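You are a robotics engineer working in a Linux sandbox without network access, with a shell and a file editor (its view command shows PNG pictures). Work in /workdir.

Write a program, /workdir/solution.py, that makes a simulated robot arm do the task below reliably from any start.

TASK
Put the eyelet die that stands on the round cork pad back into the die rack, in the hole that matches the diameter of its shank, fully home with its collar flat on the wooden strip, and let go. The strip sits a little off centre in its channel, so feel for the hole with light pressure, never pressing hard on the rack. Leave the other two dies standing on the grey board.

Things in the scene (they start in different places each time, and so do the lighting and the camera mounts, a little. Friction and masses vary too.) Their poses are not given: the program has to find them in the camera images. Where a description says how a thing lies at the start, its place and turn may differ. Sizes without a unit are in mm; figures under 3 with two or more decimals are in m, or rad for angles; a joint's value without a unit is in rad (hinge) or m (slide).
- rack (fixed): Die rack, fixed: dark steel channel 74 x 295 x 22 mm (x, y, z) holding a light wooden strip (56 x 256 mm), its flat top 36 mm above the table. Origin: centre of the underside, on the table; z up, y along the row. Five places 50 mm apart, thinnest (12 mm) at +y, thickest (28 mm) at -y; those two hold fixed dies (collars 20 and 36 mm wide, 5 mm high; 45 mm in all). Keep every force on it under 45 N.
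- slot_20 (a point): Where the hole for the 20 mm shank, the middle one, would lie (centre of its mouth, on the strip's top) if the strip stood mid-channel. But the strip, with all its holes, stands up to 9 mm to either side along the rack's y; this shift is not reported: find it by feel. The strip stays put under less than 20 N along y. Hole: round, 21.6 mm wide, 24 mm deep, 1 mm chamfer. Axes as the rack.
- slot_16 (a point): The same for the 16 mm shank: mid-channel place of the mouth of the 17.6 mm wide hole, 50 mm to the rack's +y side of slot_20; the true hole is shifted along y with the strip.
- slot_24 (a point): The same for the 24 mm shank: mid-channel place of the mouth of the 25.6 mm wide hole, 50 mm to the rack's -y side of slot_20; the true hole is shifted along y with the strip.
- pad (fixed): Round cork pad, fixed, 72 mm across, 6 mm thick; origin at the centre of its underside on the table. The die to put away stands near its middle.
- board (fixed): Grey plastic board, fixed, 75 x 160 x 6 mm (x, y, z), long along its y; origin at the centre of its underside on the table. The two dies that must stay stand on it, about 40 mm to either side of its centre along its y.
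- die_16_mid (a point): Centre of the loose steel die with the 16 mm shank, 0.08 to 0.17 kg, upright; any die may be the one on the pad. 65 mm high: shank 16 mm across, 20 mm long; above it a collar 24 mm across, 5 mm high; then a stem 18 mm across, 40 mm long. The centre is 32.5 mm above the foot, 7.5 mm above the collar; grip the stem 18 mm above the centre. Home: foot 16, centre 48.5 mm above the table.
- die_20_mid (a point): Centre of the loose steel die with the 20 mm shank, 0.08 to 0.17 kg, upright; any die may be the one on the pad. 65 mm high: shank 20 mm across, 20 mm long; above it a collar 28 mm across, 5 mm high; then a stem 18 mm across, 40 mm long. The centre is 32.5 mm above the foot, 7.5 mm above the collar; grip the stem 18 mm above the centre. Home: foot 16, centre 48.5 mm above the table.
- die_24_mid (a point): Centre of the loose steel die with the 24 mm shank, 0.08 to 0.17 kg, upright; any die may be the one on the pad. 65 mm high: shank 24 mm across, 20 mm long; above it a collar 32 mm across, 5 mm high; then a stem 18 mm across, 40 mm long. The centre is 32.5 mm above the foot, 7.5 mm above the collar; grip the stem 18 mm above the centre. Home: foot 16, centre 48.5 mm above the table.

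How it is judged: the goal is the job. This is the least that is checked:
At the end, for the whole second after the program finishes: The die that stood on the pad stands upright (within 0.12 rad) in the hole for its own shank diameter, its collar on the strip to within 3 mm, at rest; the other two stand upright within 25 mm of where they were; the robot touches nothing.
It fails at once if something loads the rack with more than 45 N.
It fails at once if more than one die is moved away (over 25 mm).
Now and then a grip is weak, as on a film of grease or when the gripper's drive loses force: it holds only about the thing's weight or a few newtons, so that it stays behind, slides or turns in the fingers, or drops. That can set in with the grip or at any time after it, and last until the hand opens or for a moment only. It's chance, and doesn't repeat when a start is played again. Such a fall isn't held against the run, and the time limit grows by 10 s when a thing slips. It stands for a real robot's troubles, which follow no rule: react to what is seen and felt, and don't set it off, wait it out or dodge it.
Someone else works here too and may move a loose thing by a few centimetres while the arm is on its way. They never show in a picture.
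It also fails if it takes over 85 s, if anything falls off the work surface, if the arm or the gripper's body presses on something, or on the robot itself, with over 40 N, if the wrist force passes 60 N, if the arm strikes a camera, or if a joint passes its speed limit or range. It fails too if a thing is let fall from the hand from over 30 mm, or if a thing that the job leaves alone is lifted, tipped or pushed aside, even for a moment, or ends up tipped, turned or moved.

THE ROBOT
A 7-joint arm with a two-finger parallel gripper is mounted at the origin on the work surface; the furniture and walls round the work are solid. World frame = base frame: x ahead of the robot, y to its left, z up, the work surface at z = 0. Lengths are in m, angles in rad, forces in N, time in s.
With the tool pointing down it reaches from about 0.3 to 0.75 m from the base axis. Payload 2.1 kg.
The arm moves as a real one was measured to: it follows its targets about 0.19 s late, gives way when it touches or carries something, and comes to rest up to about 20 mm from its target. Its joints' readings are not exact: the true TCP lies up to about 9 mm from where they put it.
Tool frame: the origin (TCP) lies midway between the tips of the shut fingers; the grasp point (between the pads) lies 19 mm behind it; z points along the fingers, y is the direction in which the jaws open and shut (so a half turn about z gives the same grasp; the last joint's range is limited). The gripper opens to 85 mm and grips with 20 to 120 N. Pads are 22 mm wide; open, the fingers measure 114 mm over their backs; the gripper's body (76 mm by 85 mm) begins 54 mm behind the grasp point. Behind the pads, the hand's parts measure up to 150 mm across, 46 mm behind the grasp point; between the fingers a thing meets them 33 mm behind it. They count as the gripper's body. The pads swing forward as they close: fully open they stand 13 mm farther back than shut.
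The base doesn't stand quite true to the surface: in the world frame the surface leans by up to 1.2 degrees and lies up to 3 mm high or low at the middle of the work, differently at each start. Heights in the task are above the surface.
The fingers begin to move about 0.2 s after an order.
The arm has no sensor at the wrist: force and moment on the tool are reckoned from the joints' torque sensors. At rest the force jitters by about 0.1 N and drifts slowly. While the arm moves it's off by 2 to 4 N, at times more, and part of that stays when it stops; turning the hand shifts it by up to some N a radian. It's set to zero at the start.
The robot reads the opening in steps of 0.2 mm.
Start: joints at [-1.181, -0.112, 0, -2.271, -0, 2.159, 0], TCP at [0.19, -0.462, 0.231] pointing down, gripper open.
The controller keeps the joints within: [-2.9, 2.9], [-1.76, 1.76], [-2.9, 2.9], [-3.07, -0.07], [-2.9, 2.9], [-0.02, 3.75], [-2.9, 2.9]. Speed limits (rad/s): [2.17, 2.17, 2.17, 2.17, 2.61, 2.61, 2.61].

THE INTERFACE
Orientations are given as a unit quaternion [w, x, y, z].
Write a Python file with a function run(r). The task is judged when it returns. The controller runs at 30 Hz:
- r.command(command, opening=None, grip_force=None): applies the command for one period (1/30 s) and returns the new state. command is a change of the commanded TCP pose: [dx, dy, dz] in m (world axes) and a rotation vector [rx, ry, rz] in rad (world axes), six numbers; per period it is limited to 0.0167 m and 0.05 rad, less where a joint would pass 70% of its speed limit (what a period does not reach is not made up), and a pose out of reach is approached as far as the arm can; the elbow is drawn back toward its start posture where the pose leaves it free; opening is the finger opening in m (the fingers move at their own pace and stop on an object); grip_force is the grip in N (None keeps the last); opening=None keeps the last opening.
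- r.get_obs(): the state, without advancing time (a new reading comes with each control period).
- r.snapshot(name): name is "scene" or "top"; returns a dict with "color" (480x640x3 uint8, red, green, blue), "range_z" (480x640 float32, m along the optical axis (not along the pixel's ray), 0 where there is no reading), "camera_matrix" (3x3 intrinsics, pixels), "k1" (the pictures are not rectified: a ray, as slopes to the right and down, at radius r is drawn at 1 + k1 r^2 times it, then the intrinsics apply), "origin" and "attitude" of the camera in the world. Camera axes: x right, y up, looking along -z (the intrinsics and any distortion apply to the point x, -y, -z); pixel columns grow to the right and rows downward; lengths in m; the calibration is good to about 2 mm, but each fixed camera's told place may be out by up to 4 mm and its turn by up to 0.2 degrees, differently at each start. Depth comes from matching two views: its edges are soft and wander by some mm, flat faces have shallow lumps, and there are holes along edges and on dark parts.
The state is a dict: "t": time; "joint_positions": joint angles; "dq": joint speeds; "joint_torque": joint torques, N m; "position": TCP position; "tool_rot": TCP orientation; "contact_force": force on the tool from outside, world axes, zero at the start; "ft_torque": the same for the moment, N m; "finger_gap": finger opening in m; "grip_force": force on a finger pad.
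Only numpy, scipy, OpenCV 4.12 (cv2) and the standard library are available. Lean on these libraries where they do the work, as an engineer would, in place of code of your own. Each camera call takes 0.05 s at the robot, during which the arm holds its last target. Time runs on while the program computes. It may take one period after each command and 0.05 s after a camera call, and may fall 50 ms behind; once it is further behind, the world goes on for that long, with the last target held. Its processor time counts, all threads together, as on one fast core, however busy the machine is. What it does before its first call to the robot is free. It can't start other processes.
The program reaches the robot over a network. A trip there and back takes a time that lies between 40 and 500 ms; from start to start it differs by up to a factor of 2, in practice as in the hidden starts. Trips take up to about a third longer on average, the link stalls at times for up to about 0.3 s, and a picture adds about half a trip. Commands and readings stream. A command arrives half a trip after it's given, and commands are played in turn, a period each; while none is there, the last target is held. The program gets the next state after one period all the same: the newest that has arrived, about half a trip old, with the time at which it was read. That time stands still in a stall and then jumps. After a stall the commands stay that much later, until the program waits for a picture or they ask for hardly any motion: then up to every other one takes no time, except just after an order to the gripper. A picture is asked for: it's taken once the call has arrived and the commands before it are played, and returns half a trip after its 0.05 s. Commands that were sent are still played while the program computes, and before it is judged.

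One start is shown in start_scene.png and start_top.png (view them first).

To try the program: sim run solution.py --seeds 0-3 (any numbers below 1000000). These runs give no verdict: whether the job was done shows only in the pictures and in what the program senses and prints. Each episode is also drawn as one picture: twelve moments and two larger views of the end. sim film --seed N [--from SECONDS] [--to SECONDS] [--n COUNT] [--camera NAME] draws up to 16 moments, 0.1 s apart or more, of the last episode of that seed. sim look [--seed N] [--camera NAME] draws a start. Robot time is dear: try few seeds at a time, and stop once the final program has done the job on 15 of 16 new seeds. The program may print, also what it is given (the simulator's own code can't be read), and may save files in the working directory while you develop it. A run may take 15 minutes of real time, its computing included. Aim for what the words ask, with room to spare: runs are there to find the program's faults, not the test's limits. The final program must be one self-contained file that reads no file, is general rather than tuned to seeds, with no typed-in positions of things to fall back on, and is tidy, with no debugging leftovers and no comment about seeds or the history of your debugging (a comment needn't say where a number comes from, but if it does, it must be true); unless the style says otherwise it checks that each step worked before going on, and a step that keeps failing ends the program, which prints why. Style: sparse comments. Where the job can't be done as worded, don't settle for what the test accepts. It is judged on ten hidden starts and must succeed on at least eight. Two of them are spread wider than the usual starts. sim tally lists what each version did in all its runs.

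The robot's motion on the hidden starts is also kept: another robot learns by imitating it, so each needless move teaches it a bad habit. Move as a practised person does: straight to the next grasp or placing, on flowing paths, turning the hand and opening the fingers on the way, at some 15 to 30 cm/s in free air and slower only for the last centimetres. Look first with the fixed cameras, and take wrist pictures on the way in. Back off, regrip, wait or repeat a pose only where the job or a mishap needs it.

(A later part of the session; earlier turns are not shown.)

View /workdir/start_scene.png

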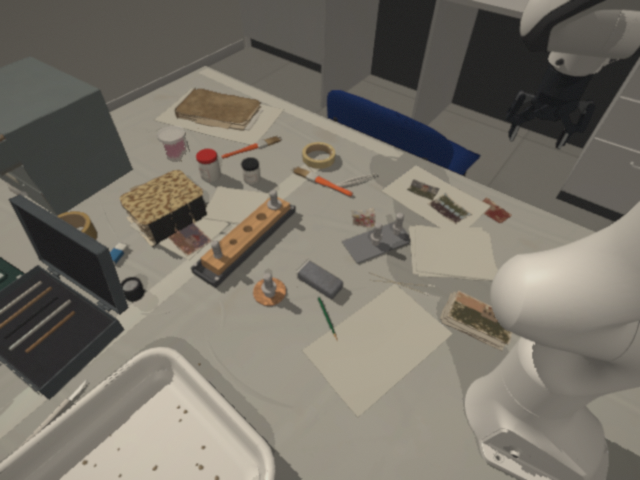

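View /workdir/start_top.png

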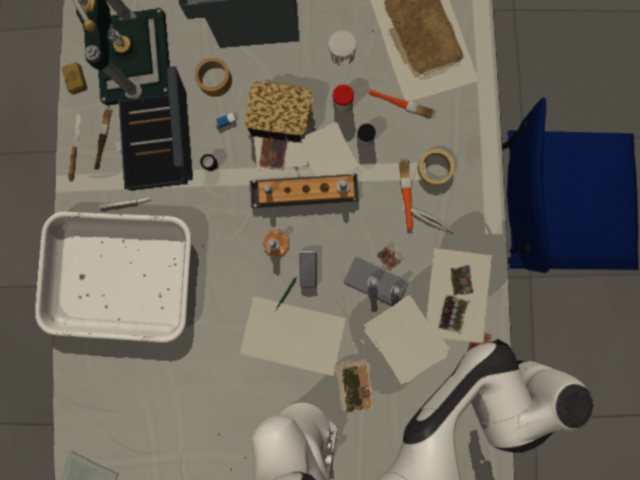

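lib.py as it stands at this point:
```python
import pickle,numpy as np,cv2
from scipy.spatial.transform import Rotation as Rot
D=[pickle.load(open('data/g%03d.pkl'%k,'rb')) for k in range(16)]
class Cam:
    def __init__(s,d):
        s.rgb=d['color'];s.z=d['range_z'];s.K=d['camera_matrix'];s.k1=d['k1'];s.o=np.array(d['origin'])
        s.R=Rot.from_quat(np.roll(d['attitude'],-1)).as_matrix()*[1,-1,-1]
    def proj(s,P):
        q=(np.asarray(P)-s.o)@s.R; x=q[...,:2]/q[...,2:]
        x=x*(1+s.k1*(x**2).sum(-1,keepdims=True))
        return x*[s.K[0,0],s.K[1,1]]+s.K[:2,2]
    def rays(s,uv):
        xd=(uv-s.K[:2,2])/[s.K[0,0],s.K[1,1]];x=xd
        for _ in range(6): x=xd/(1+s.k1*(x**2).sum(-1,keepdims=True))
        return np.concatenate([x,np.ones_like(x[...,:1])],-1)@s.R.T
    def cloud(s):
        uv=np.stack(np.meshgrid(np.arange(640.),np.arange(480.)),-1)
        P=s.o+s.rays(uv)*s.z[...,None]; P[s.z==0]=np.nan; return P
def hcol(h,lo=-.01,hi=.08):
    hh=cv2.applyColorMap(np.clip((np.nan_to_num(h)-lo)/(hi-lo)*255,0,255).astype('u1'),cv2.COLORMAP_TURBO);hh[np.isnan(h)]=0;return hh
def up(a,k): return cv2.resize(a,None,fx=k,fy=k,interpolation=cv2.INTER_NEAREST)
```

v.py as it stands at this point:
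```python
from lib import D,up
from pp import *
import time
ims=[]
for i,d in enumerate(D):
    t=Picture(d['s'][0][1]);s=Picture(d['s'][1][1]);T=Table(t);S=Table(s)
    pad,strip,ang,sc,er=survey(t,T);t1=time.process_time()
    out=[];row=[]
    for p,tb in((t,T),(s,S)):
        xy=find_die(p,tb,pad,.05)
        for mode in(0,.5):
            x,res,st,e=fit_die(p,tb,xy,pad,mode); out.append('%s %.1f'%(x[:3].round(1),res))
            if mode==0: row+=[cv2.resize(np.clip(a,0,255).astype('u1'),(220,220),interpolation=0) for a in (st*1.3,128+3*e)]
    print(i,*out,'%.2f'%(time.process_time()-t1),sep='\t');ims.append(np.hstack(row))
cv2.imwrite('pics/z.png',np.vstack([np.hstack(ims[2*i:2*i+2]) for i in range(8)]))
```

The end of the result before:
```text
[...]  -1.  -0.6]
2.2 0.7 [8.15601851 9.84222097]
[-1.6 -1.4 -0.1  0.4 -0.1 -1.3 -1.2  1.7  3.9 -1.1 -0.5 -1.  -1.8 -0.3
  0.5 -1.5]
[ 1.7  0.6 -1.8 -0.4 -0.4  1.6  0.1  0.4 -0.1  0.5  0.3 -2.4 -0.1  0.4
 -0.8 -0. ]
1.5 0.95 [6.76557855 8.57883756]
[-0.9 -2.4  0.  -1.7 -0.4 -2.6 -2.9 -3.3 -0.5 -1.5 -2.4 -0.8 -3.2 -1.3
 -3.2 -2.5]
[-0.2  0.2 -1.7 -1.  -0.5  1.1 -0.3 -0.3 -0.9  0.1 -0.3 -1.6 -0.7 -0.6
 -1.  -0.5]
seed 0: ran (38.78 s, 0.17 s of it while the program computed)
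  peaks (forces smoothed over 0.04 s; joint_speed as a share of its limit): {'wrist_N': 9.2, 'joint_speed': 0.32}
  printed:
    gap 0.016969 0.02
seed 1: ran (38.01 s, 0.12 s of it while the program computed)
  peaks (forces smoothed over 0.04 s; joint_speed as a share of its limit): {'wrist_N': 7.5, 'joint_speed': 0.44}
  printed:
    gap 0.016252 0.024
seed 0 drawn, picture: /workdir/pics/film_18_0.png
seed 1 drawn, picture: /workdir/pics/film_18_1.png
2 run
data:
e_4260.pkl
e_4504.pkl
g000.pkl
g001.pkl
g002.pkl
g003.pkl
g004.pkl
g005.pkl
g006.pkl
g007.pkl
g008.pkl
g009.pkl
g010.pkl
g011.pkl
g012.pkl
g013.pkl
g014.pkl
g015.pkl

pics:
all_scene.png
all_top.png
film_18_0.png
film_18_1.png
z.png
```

```bash
cd /workdir; cat >> lib.py <<'E'
def plot(t,series,w=1800,h=230):
    out=[]
    for name,Y in series:
        Y=np.asarray(Y,float).reshape(len(t),-1);im=np.full((h,w,3),255,'u1');lo,hi=np.nanmin(Y),np.nanmax(Y)+1e-9
        X=lambda a:((np.asarray(a)-t[0])/(t[-1]-t[0])*(w-70)+60);Z=lambda y:(h-15-(y-lo)/(hi-lo)*(h-30))
        for s in range(int(t[0])+1,int(t[-1])+1):
            cv2.line(im,(int(X(s)),0),(int(X(s)),h),(225,)*3);cv2.putText(im,str(s),(int(X(s)),h-2),0,.35,(0,0,0))
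        st=10**np.floor(np.log10((hi-lo)/2.5));st*=5 if (hi-lo)/st>14 else 1
        for y in np.arange(np.ceil(lo/st)*st,hi,st):
            cv2.line(im,(60,int(Z(y))),(w,int(Z(y))),(225,)*3);cv2.putText(im,'%.4g'%y,(2,int(Z(y))+3),0,.35,(0,0,0))
        for k in range(Y.shape[1]): cv2.polylines(im,[np.c_[X(t),Z(Y[:,k])].astype('i4')],0,[(0,0,255),(0,160,0),(255,0,0),(0,0,0),(0,160,200),(200,0,200)][k],1,cv2.LINE_AA)
        cv2.putText(im,name,(70,14),0,.5,(0,0,0));out.append(im)
    return np.vstack(out)
E
cat > v.py <<'E'
from lib import *
P=[];I=[]
for f in('e_4260','e_4504'):
    e=pickle.load(open(f'data/{f}.pkl','rb'));L=e['log']
    t=np.arange(len(L))/30;c=np.array([l[0] for l in L]);p=np.array([l[2]['position'] for l in L]);F=np.array([l[2]['contact_force'] for l in L])
    ro=np.array([(Rot.from_quat(np.roll(l[2]['tool_rot'],-1))*Rot.from_quat(l[1]).inv()).as_rotvec() for l in L])
    P.append(plot(t,[('p-c mm',np.clip((p-c)*1e3,-25,25)),('F',F),('rot deg',np.clip(np.degrees(ro),-3,3)),('gap,gf',[[l[2]['finger_gap']*1e3,l[2]['grip_force']] for l in L])]))
    row=[]
    for k in (4,5,6,7,9,11):
        n,s,o=e['shots'][k];cam=Cam(s);u,v=cam.proj(o['position']).round().astype(int);sl=np.s_[v-60:v+40,u-38:u+38]
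        a=up(cam.rgb[sl][...,::-1],4).copy();q=(cam.proj(o['position'])-[u-38,v-60]+.5)*4;cv2.circle(a,tuple(int(x) for x in q),3,(0,255,0),-1)
        row.append(np.vstack([a,up(hcol(cam.cloud()[sl][...,2],0,.2),4)]))
    I.append(np.hstack(row))
cv2.imwrite('pics/p.png',np.vstack(P));cv2.imwrite('pics/z.png',np.vstack(I))
E
python3 v.py
```

View /workdir/pics/p.png

View /workdir/pics/z.png

View /workdir/pics/film_18_1.png

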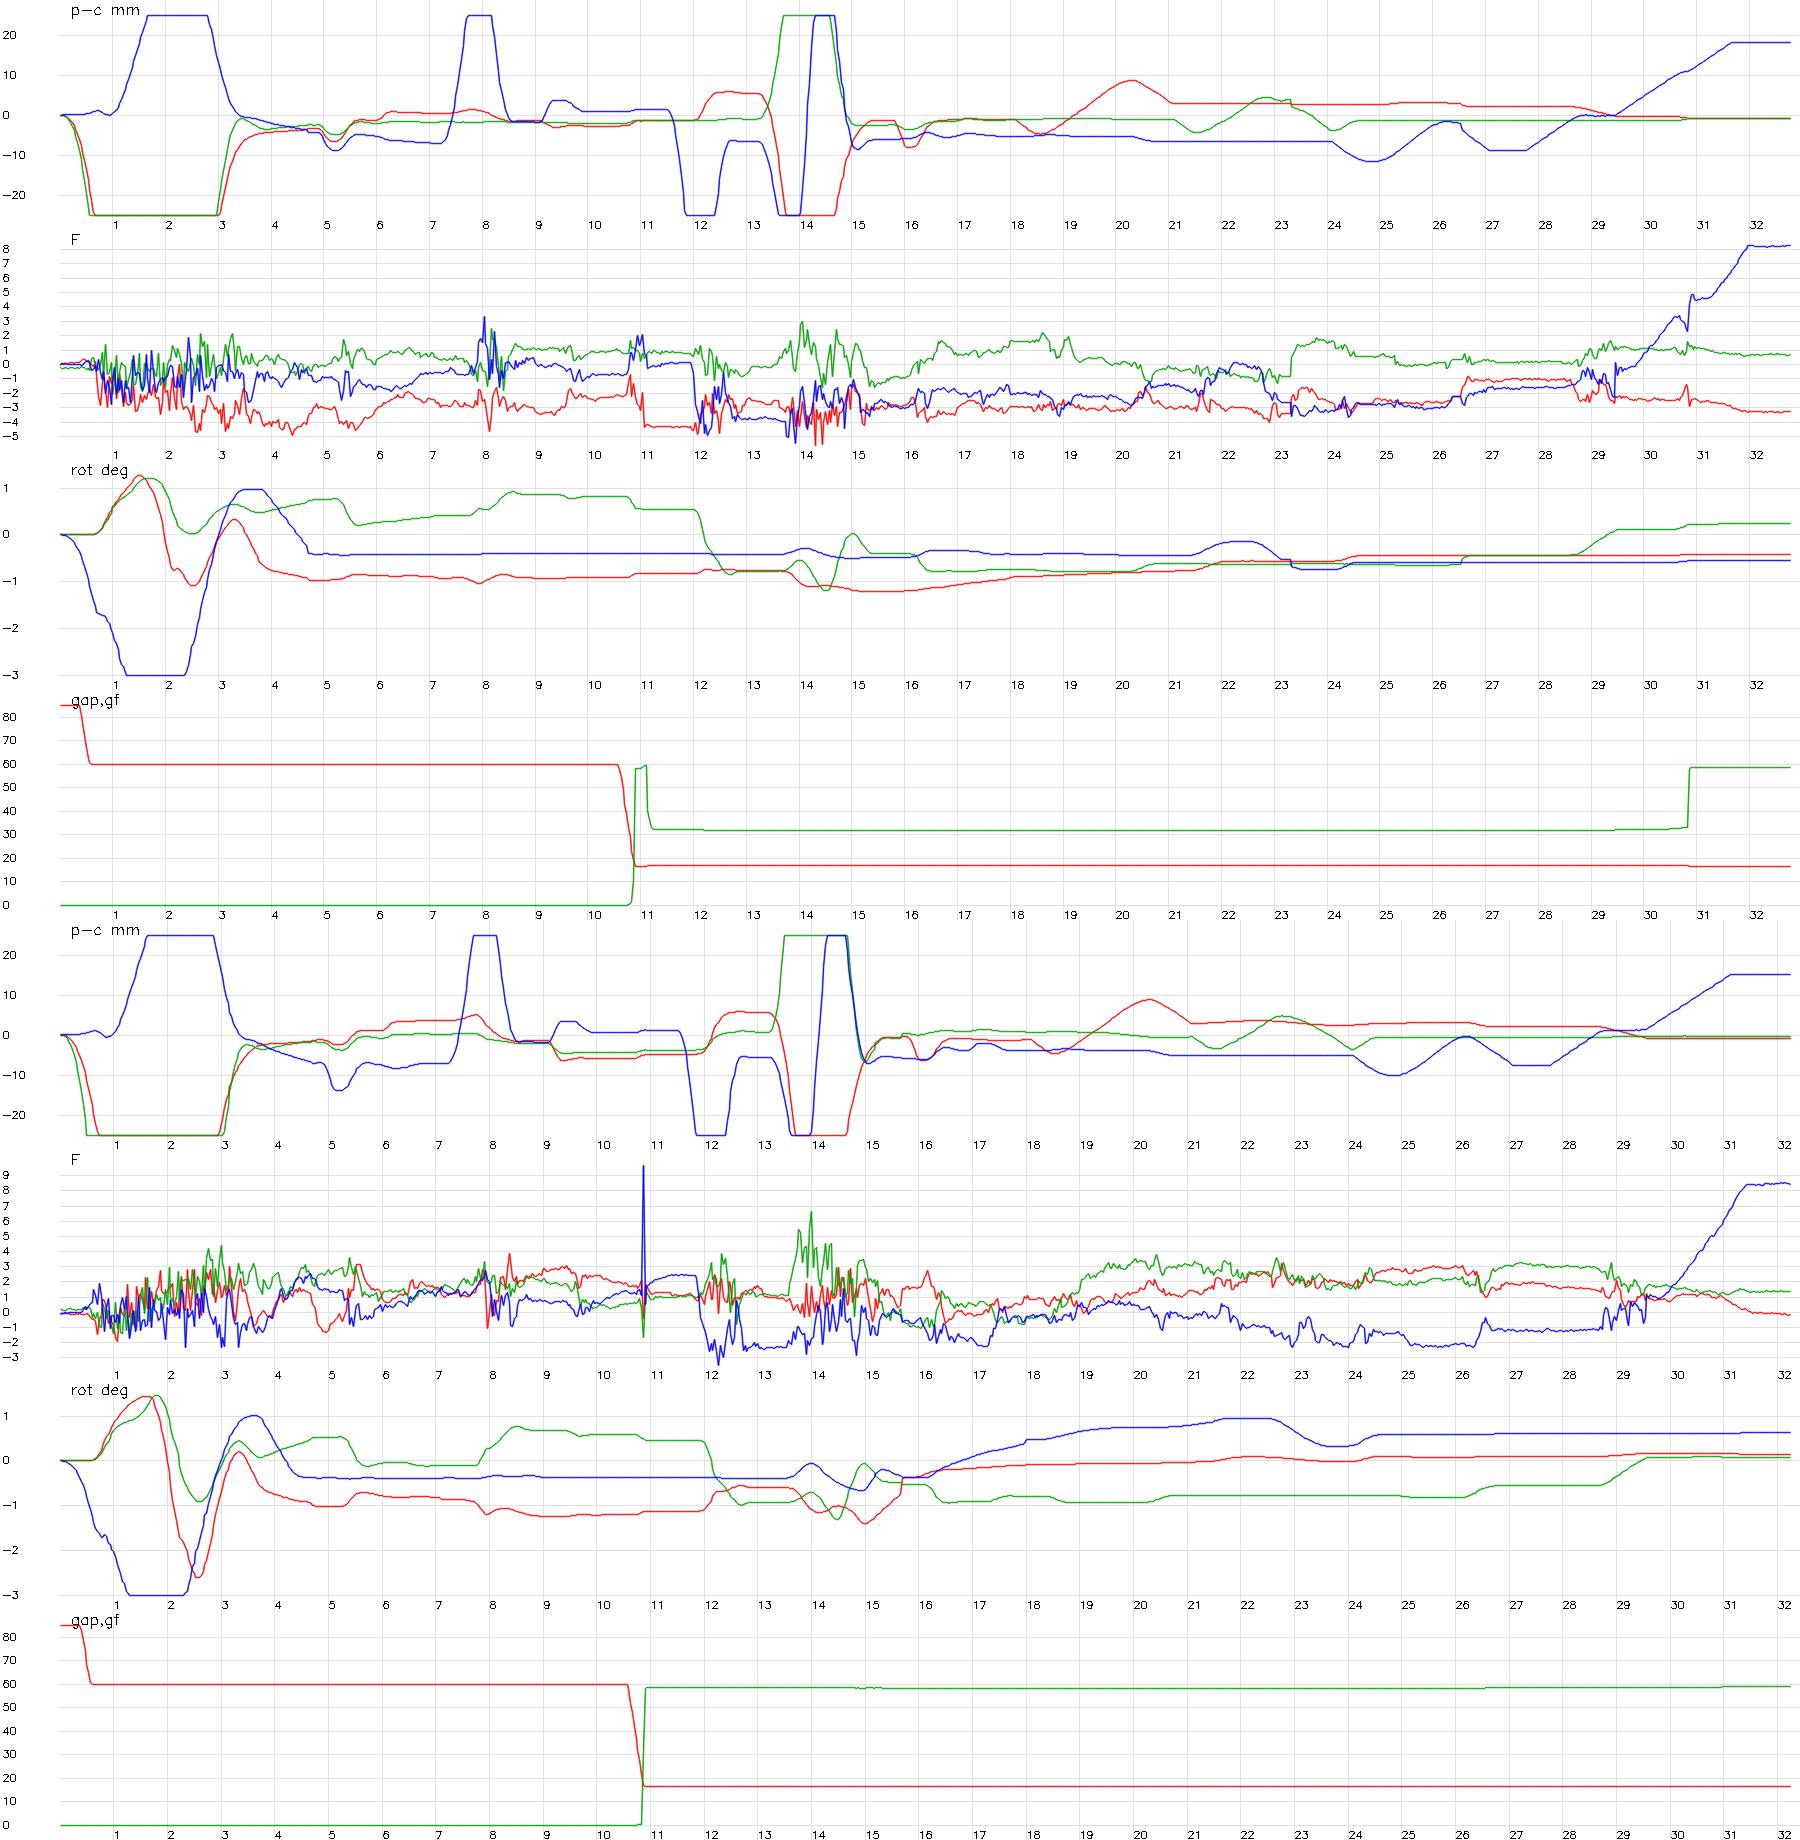

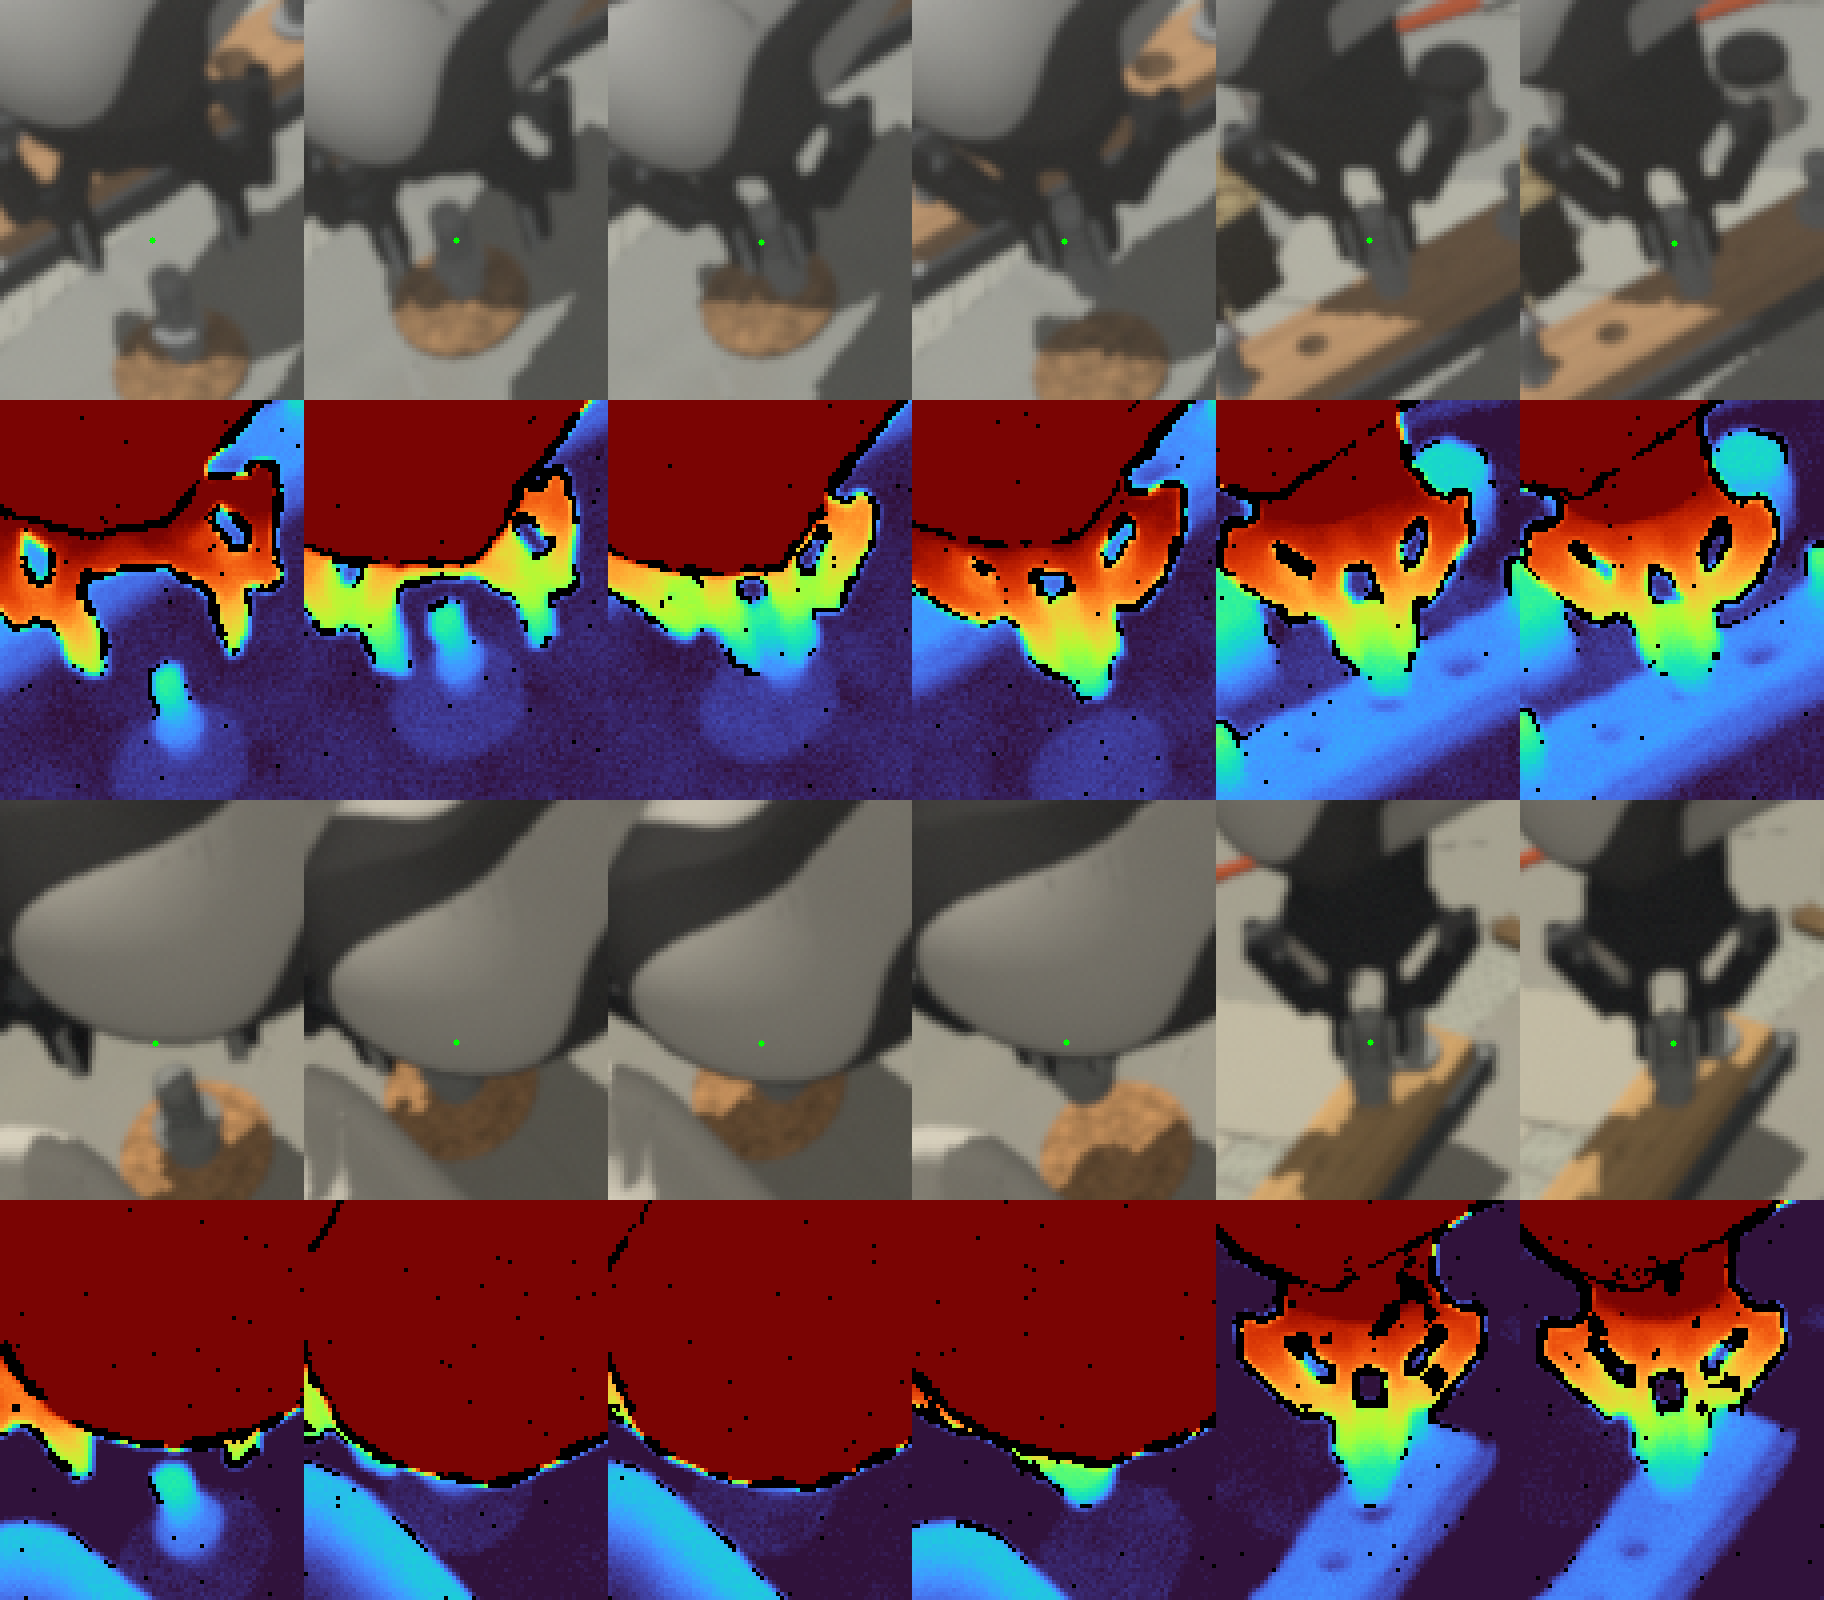

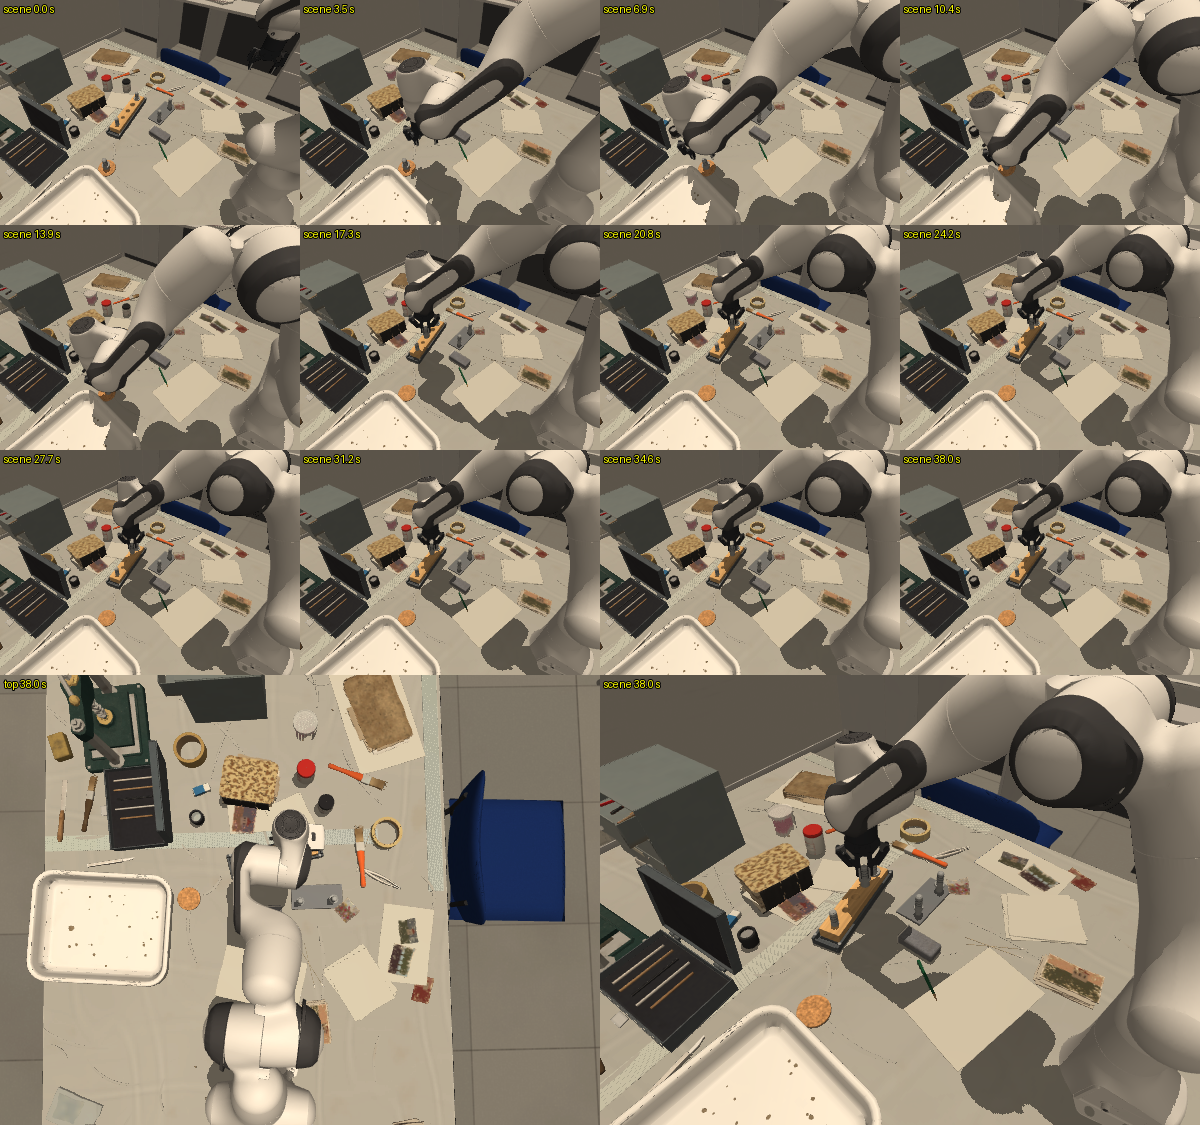

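```bash
cd /workdir; cat > v.py <<'E'
from lib import *
P=[]
for f in('e_4260','e_4504'):
    e=pickle.load(open(f'data/{f}.pkl','rb'));L=e['log'][445:]
    t=np.arange(len(L))/30;c=np.array([l[0] for l in L]);p=np.array([l[2]['position'] for l in L]);q=np.array([l[2]['joint_positions'] for l in L])
    P.append(plot(t,[(n,np.c_[c[:,k]-c[90,k],p[:,k]-c[90,k]].clip(-.015,.015)*1e3) for k,n in enumerate('xyz')]+[('q',((q-q[90])[:,:6]*1e3).clip(-30,30))]))
    print([round(s[2]['t'],2) for s in e['shots']], q[90].round(2)); print(np.unique(np.diff([l[2]['t'] for l in L]).round(3),return_counts=True))
cv2.imwrite('pics/p.png',np.vstack(P))
# occlusion
e=pickle.load(open('data/e_4504.pkl','rb'));n,s,o=e['shots'][4];cam=Cam(s);A=cam.cloud().reshape(-1,3);A=A[(A[:,2]>.09)]
p=o['position'];az=np.arctan2(p[1],p[0]);A=Rot.from_euler('z',-az).apply(A-p);A=A[(abs(A[:,1])<.2)&(A[:,0]>-.35)&(A[:,0]<.1)]
for back,h in((0,.1),(0,.14),(.04,.11),(.06,.11),(.08,.12),(.1,.12)):
  out=[]
  for x in(.33,.42,.5,.6):
    for y in(.05,.15,.27):
        a=np.arctan2(y,x)-back/np.hypot(x,y);B=Rot.from_euler('z',a).apply(A)+[np.hypot(x,y)*np.cos(a),np.hypot(x,y)*np.sin(a),h]
        u=cam.proj(B);d=cam.proj(np.array([[x,y,.07],[x,y,.01]]));out.append(int(min(np.linalg.norm(u-k,axis=1).min() for k in d)))
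  print(back,h,out)
E
python3 v.py
```

View /workdir/pics/p.png

```text
[0.0, 0.0, 5.92, 6.38, 9.03, 11.35, 14.11, 16.17, 19.21, 21.87, 31.92, 37.28] [-0.01  0.6  -0.02 -1.65 -0.    2.27  0.77]
(array([0.   , 0.017, 0.025, 0.033, 0.042, 0.05 , 0.208, 0.283, 0.383,
       0.392, 0.4  , 0.458]), array([ 17,  18, 120, 235, 128,  13,   2,   1,   1,   1,   1,   1]))
[0.0, 0.0, 5.88, 6.31, 8.97, 11.22, 13.97, 16.02, 18.98, 21.62, 31.68, 36.51] [-0.07  0.51 -0.05 -1.83  0.04  2.35  0.63]
(array([0.017, 0.025, 0.033, 0.042, 0.05 , 0.367, 0.383, 0.392]), array([ 13, 123, 245, 122,  15,   1,   2,   1]))
0 0.1 [8, 8, 2, 7, 8, 0, 7, 7, 3, 7, 7, 7]
0 0.14 [20, 19, 9, 20, 19, 13, 20, 19, 19, 18, 19, 19]
0.04 0.11 [27, 29, 30, 26, 28, 30, 25, 27, 29, 24, 26, 28]
0.06 0.11 [35, 38, 41, 33, 35, 39, 31, 33, 37, 29, 31, 34]
0.08 0.12 [46, 50, 56, 43, 47, 52, 41, 44, 49, 39, 42, 46]
0.1 0.12 [54, 59, 67, 51, 55, 62, 48, 52, 58, 46, 49, 54]
```

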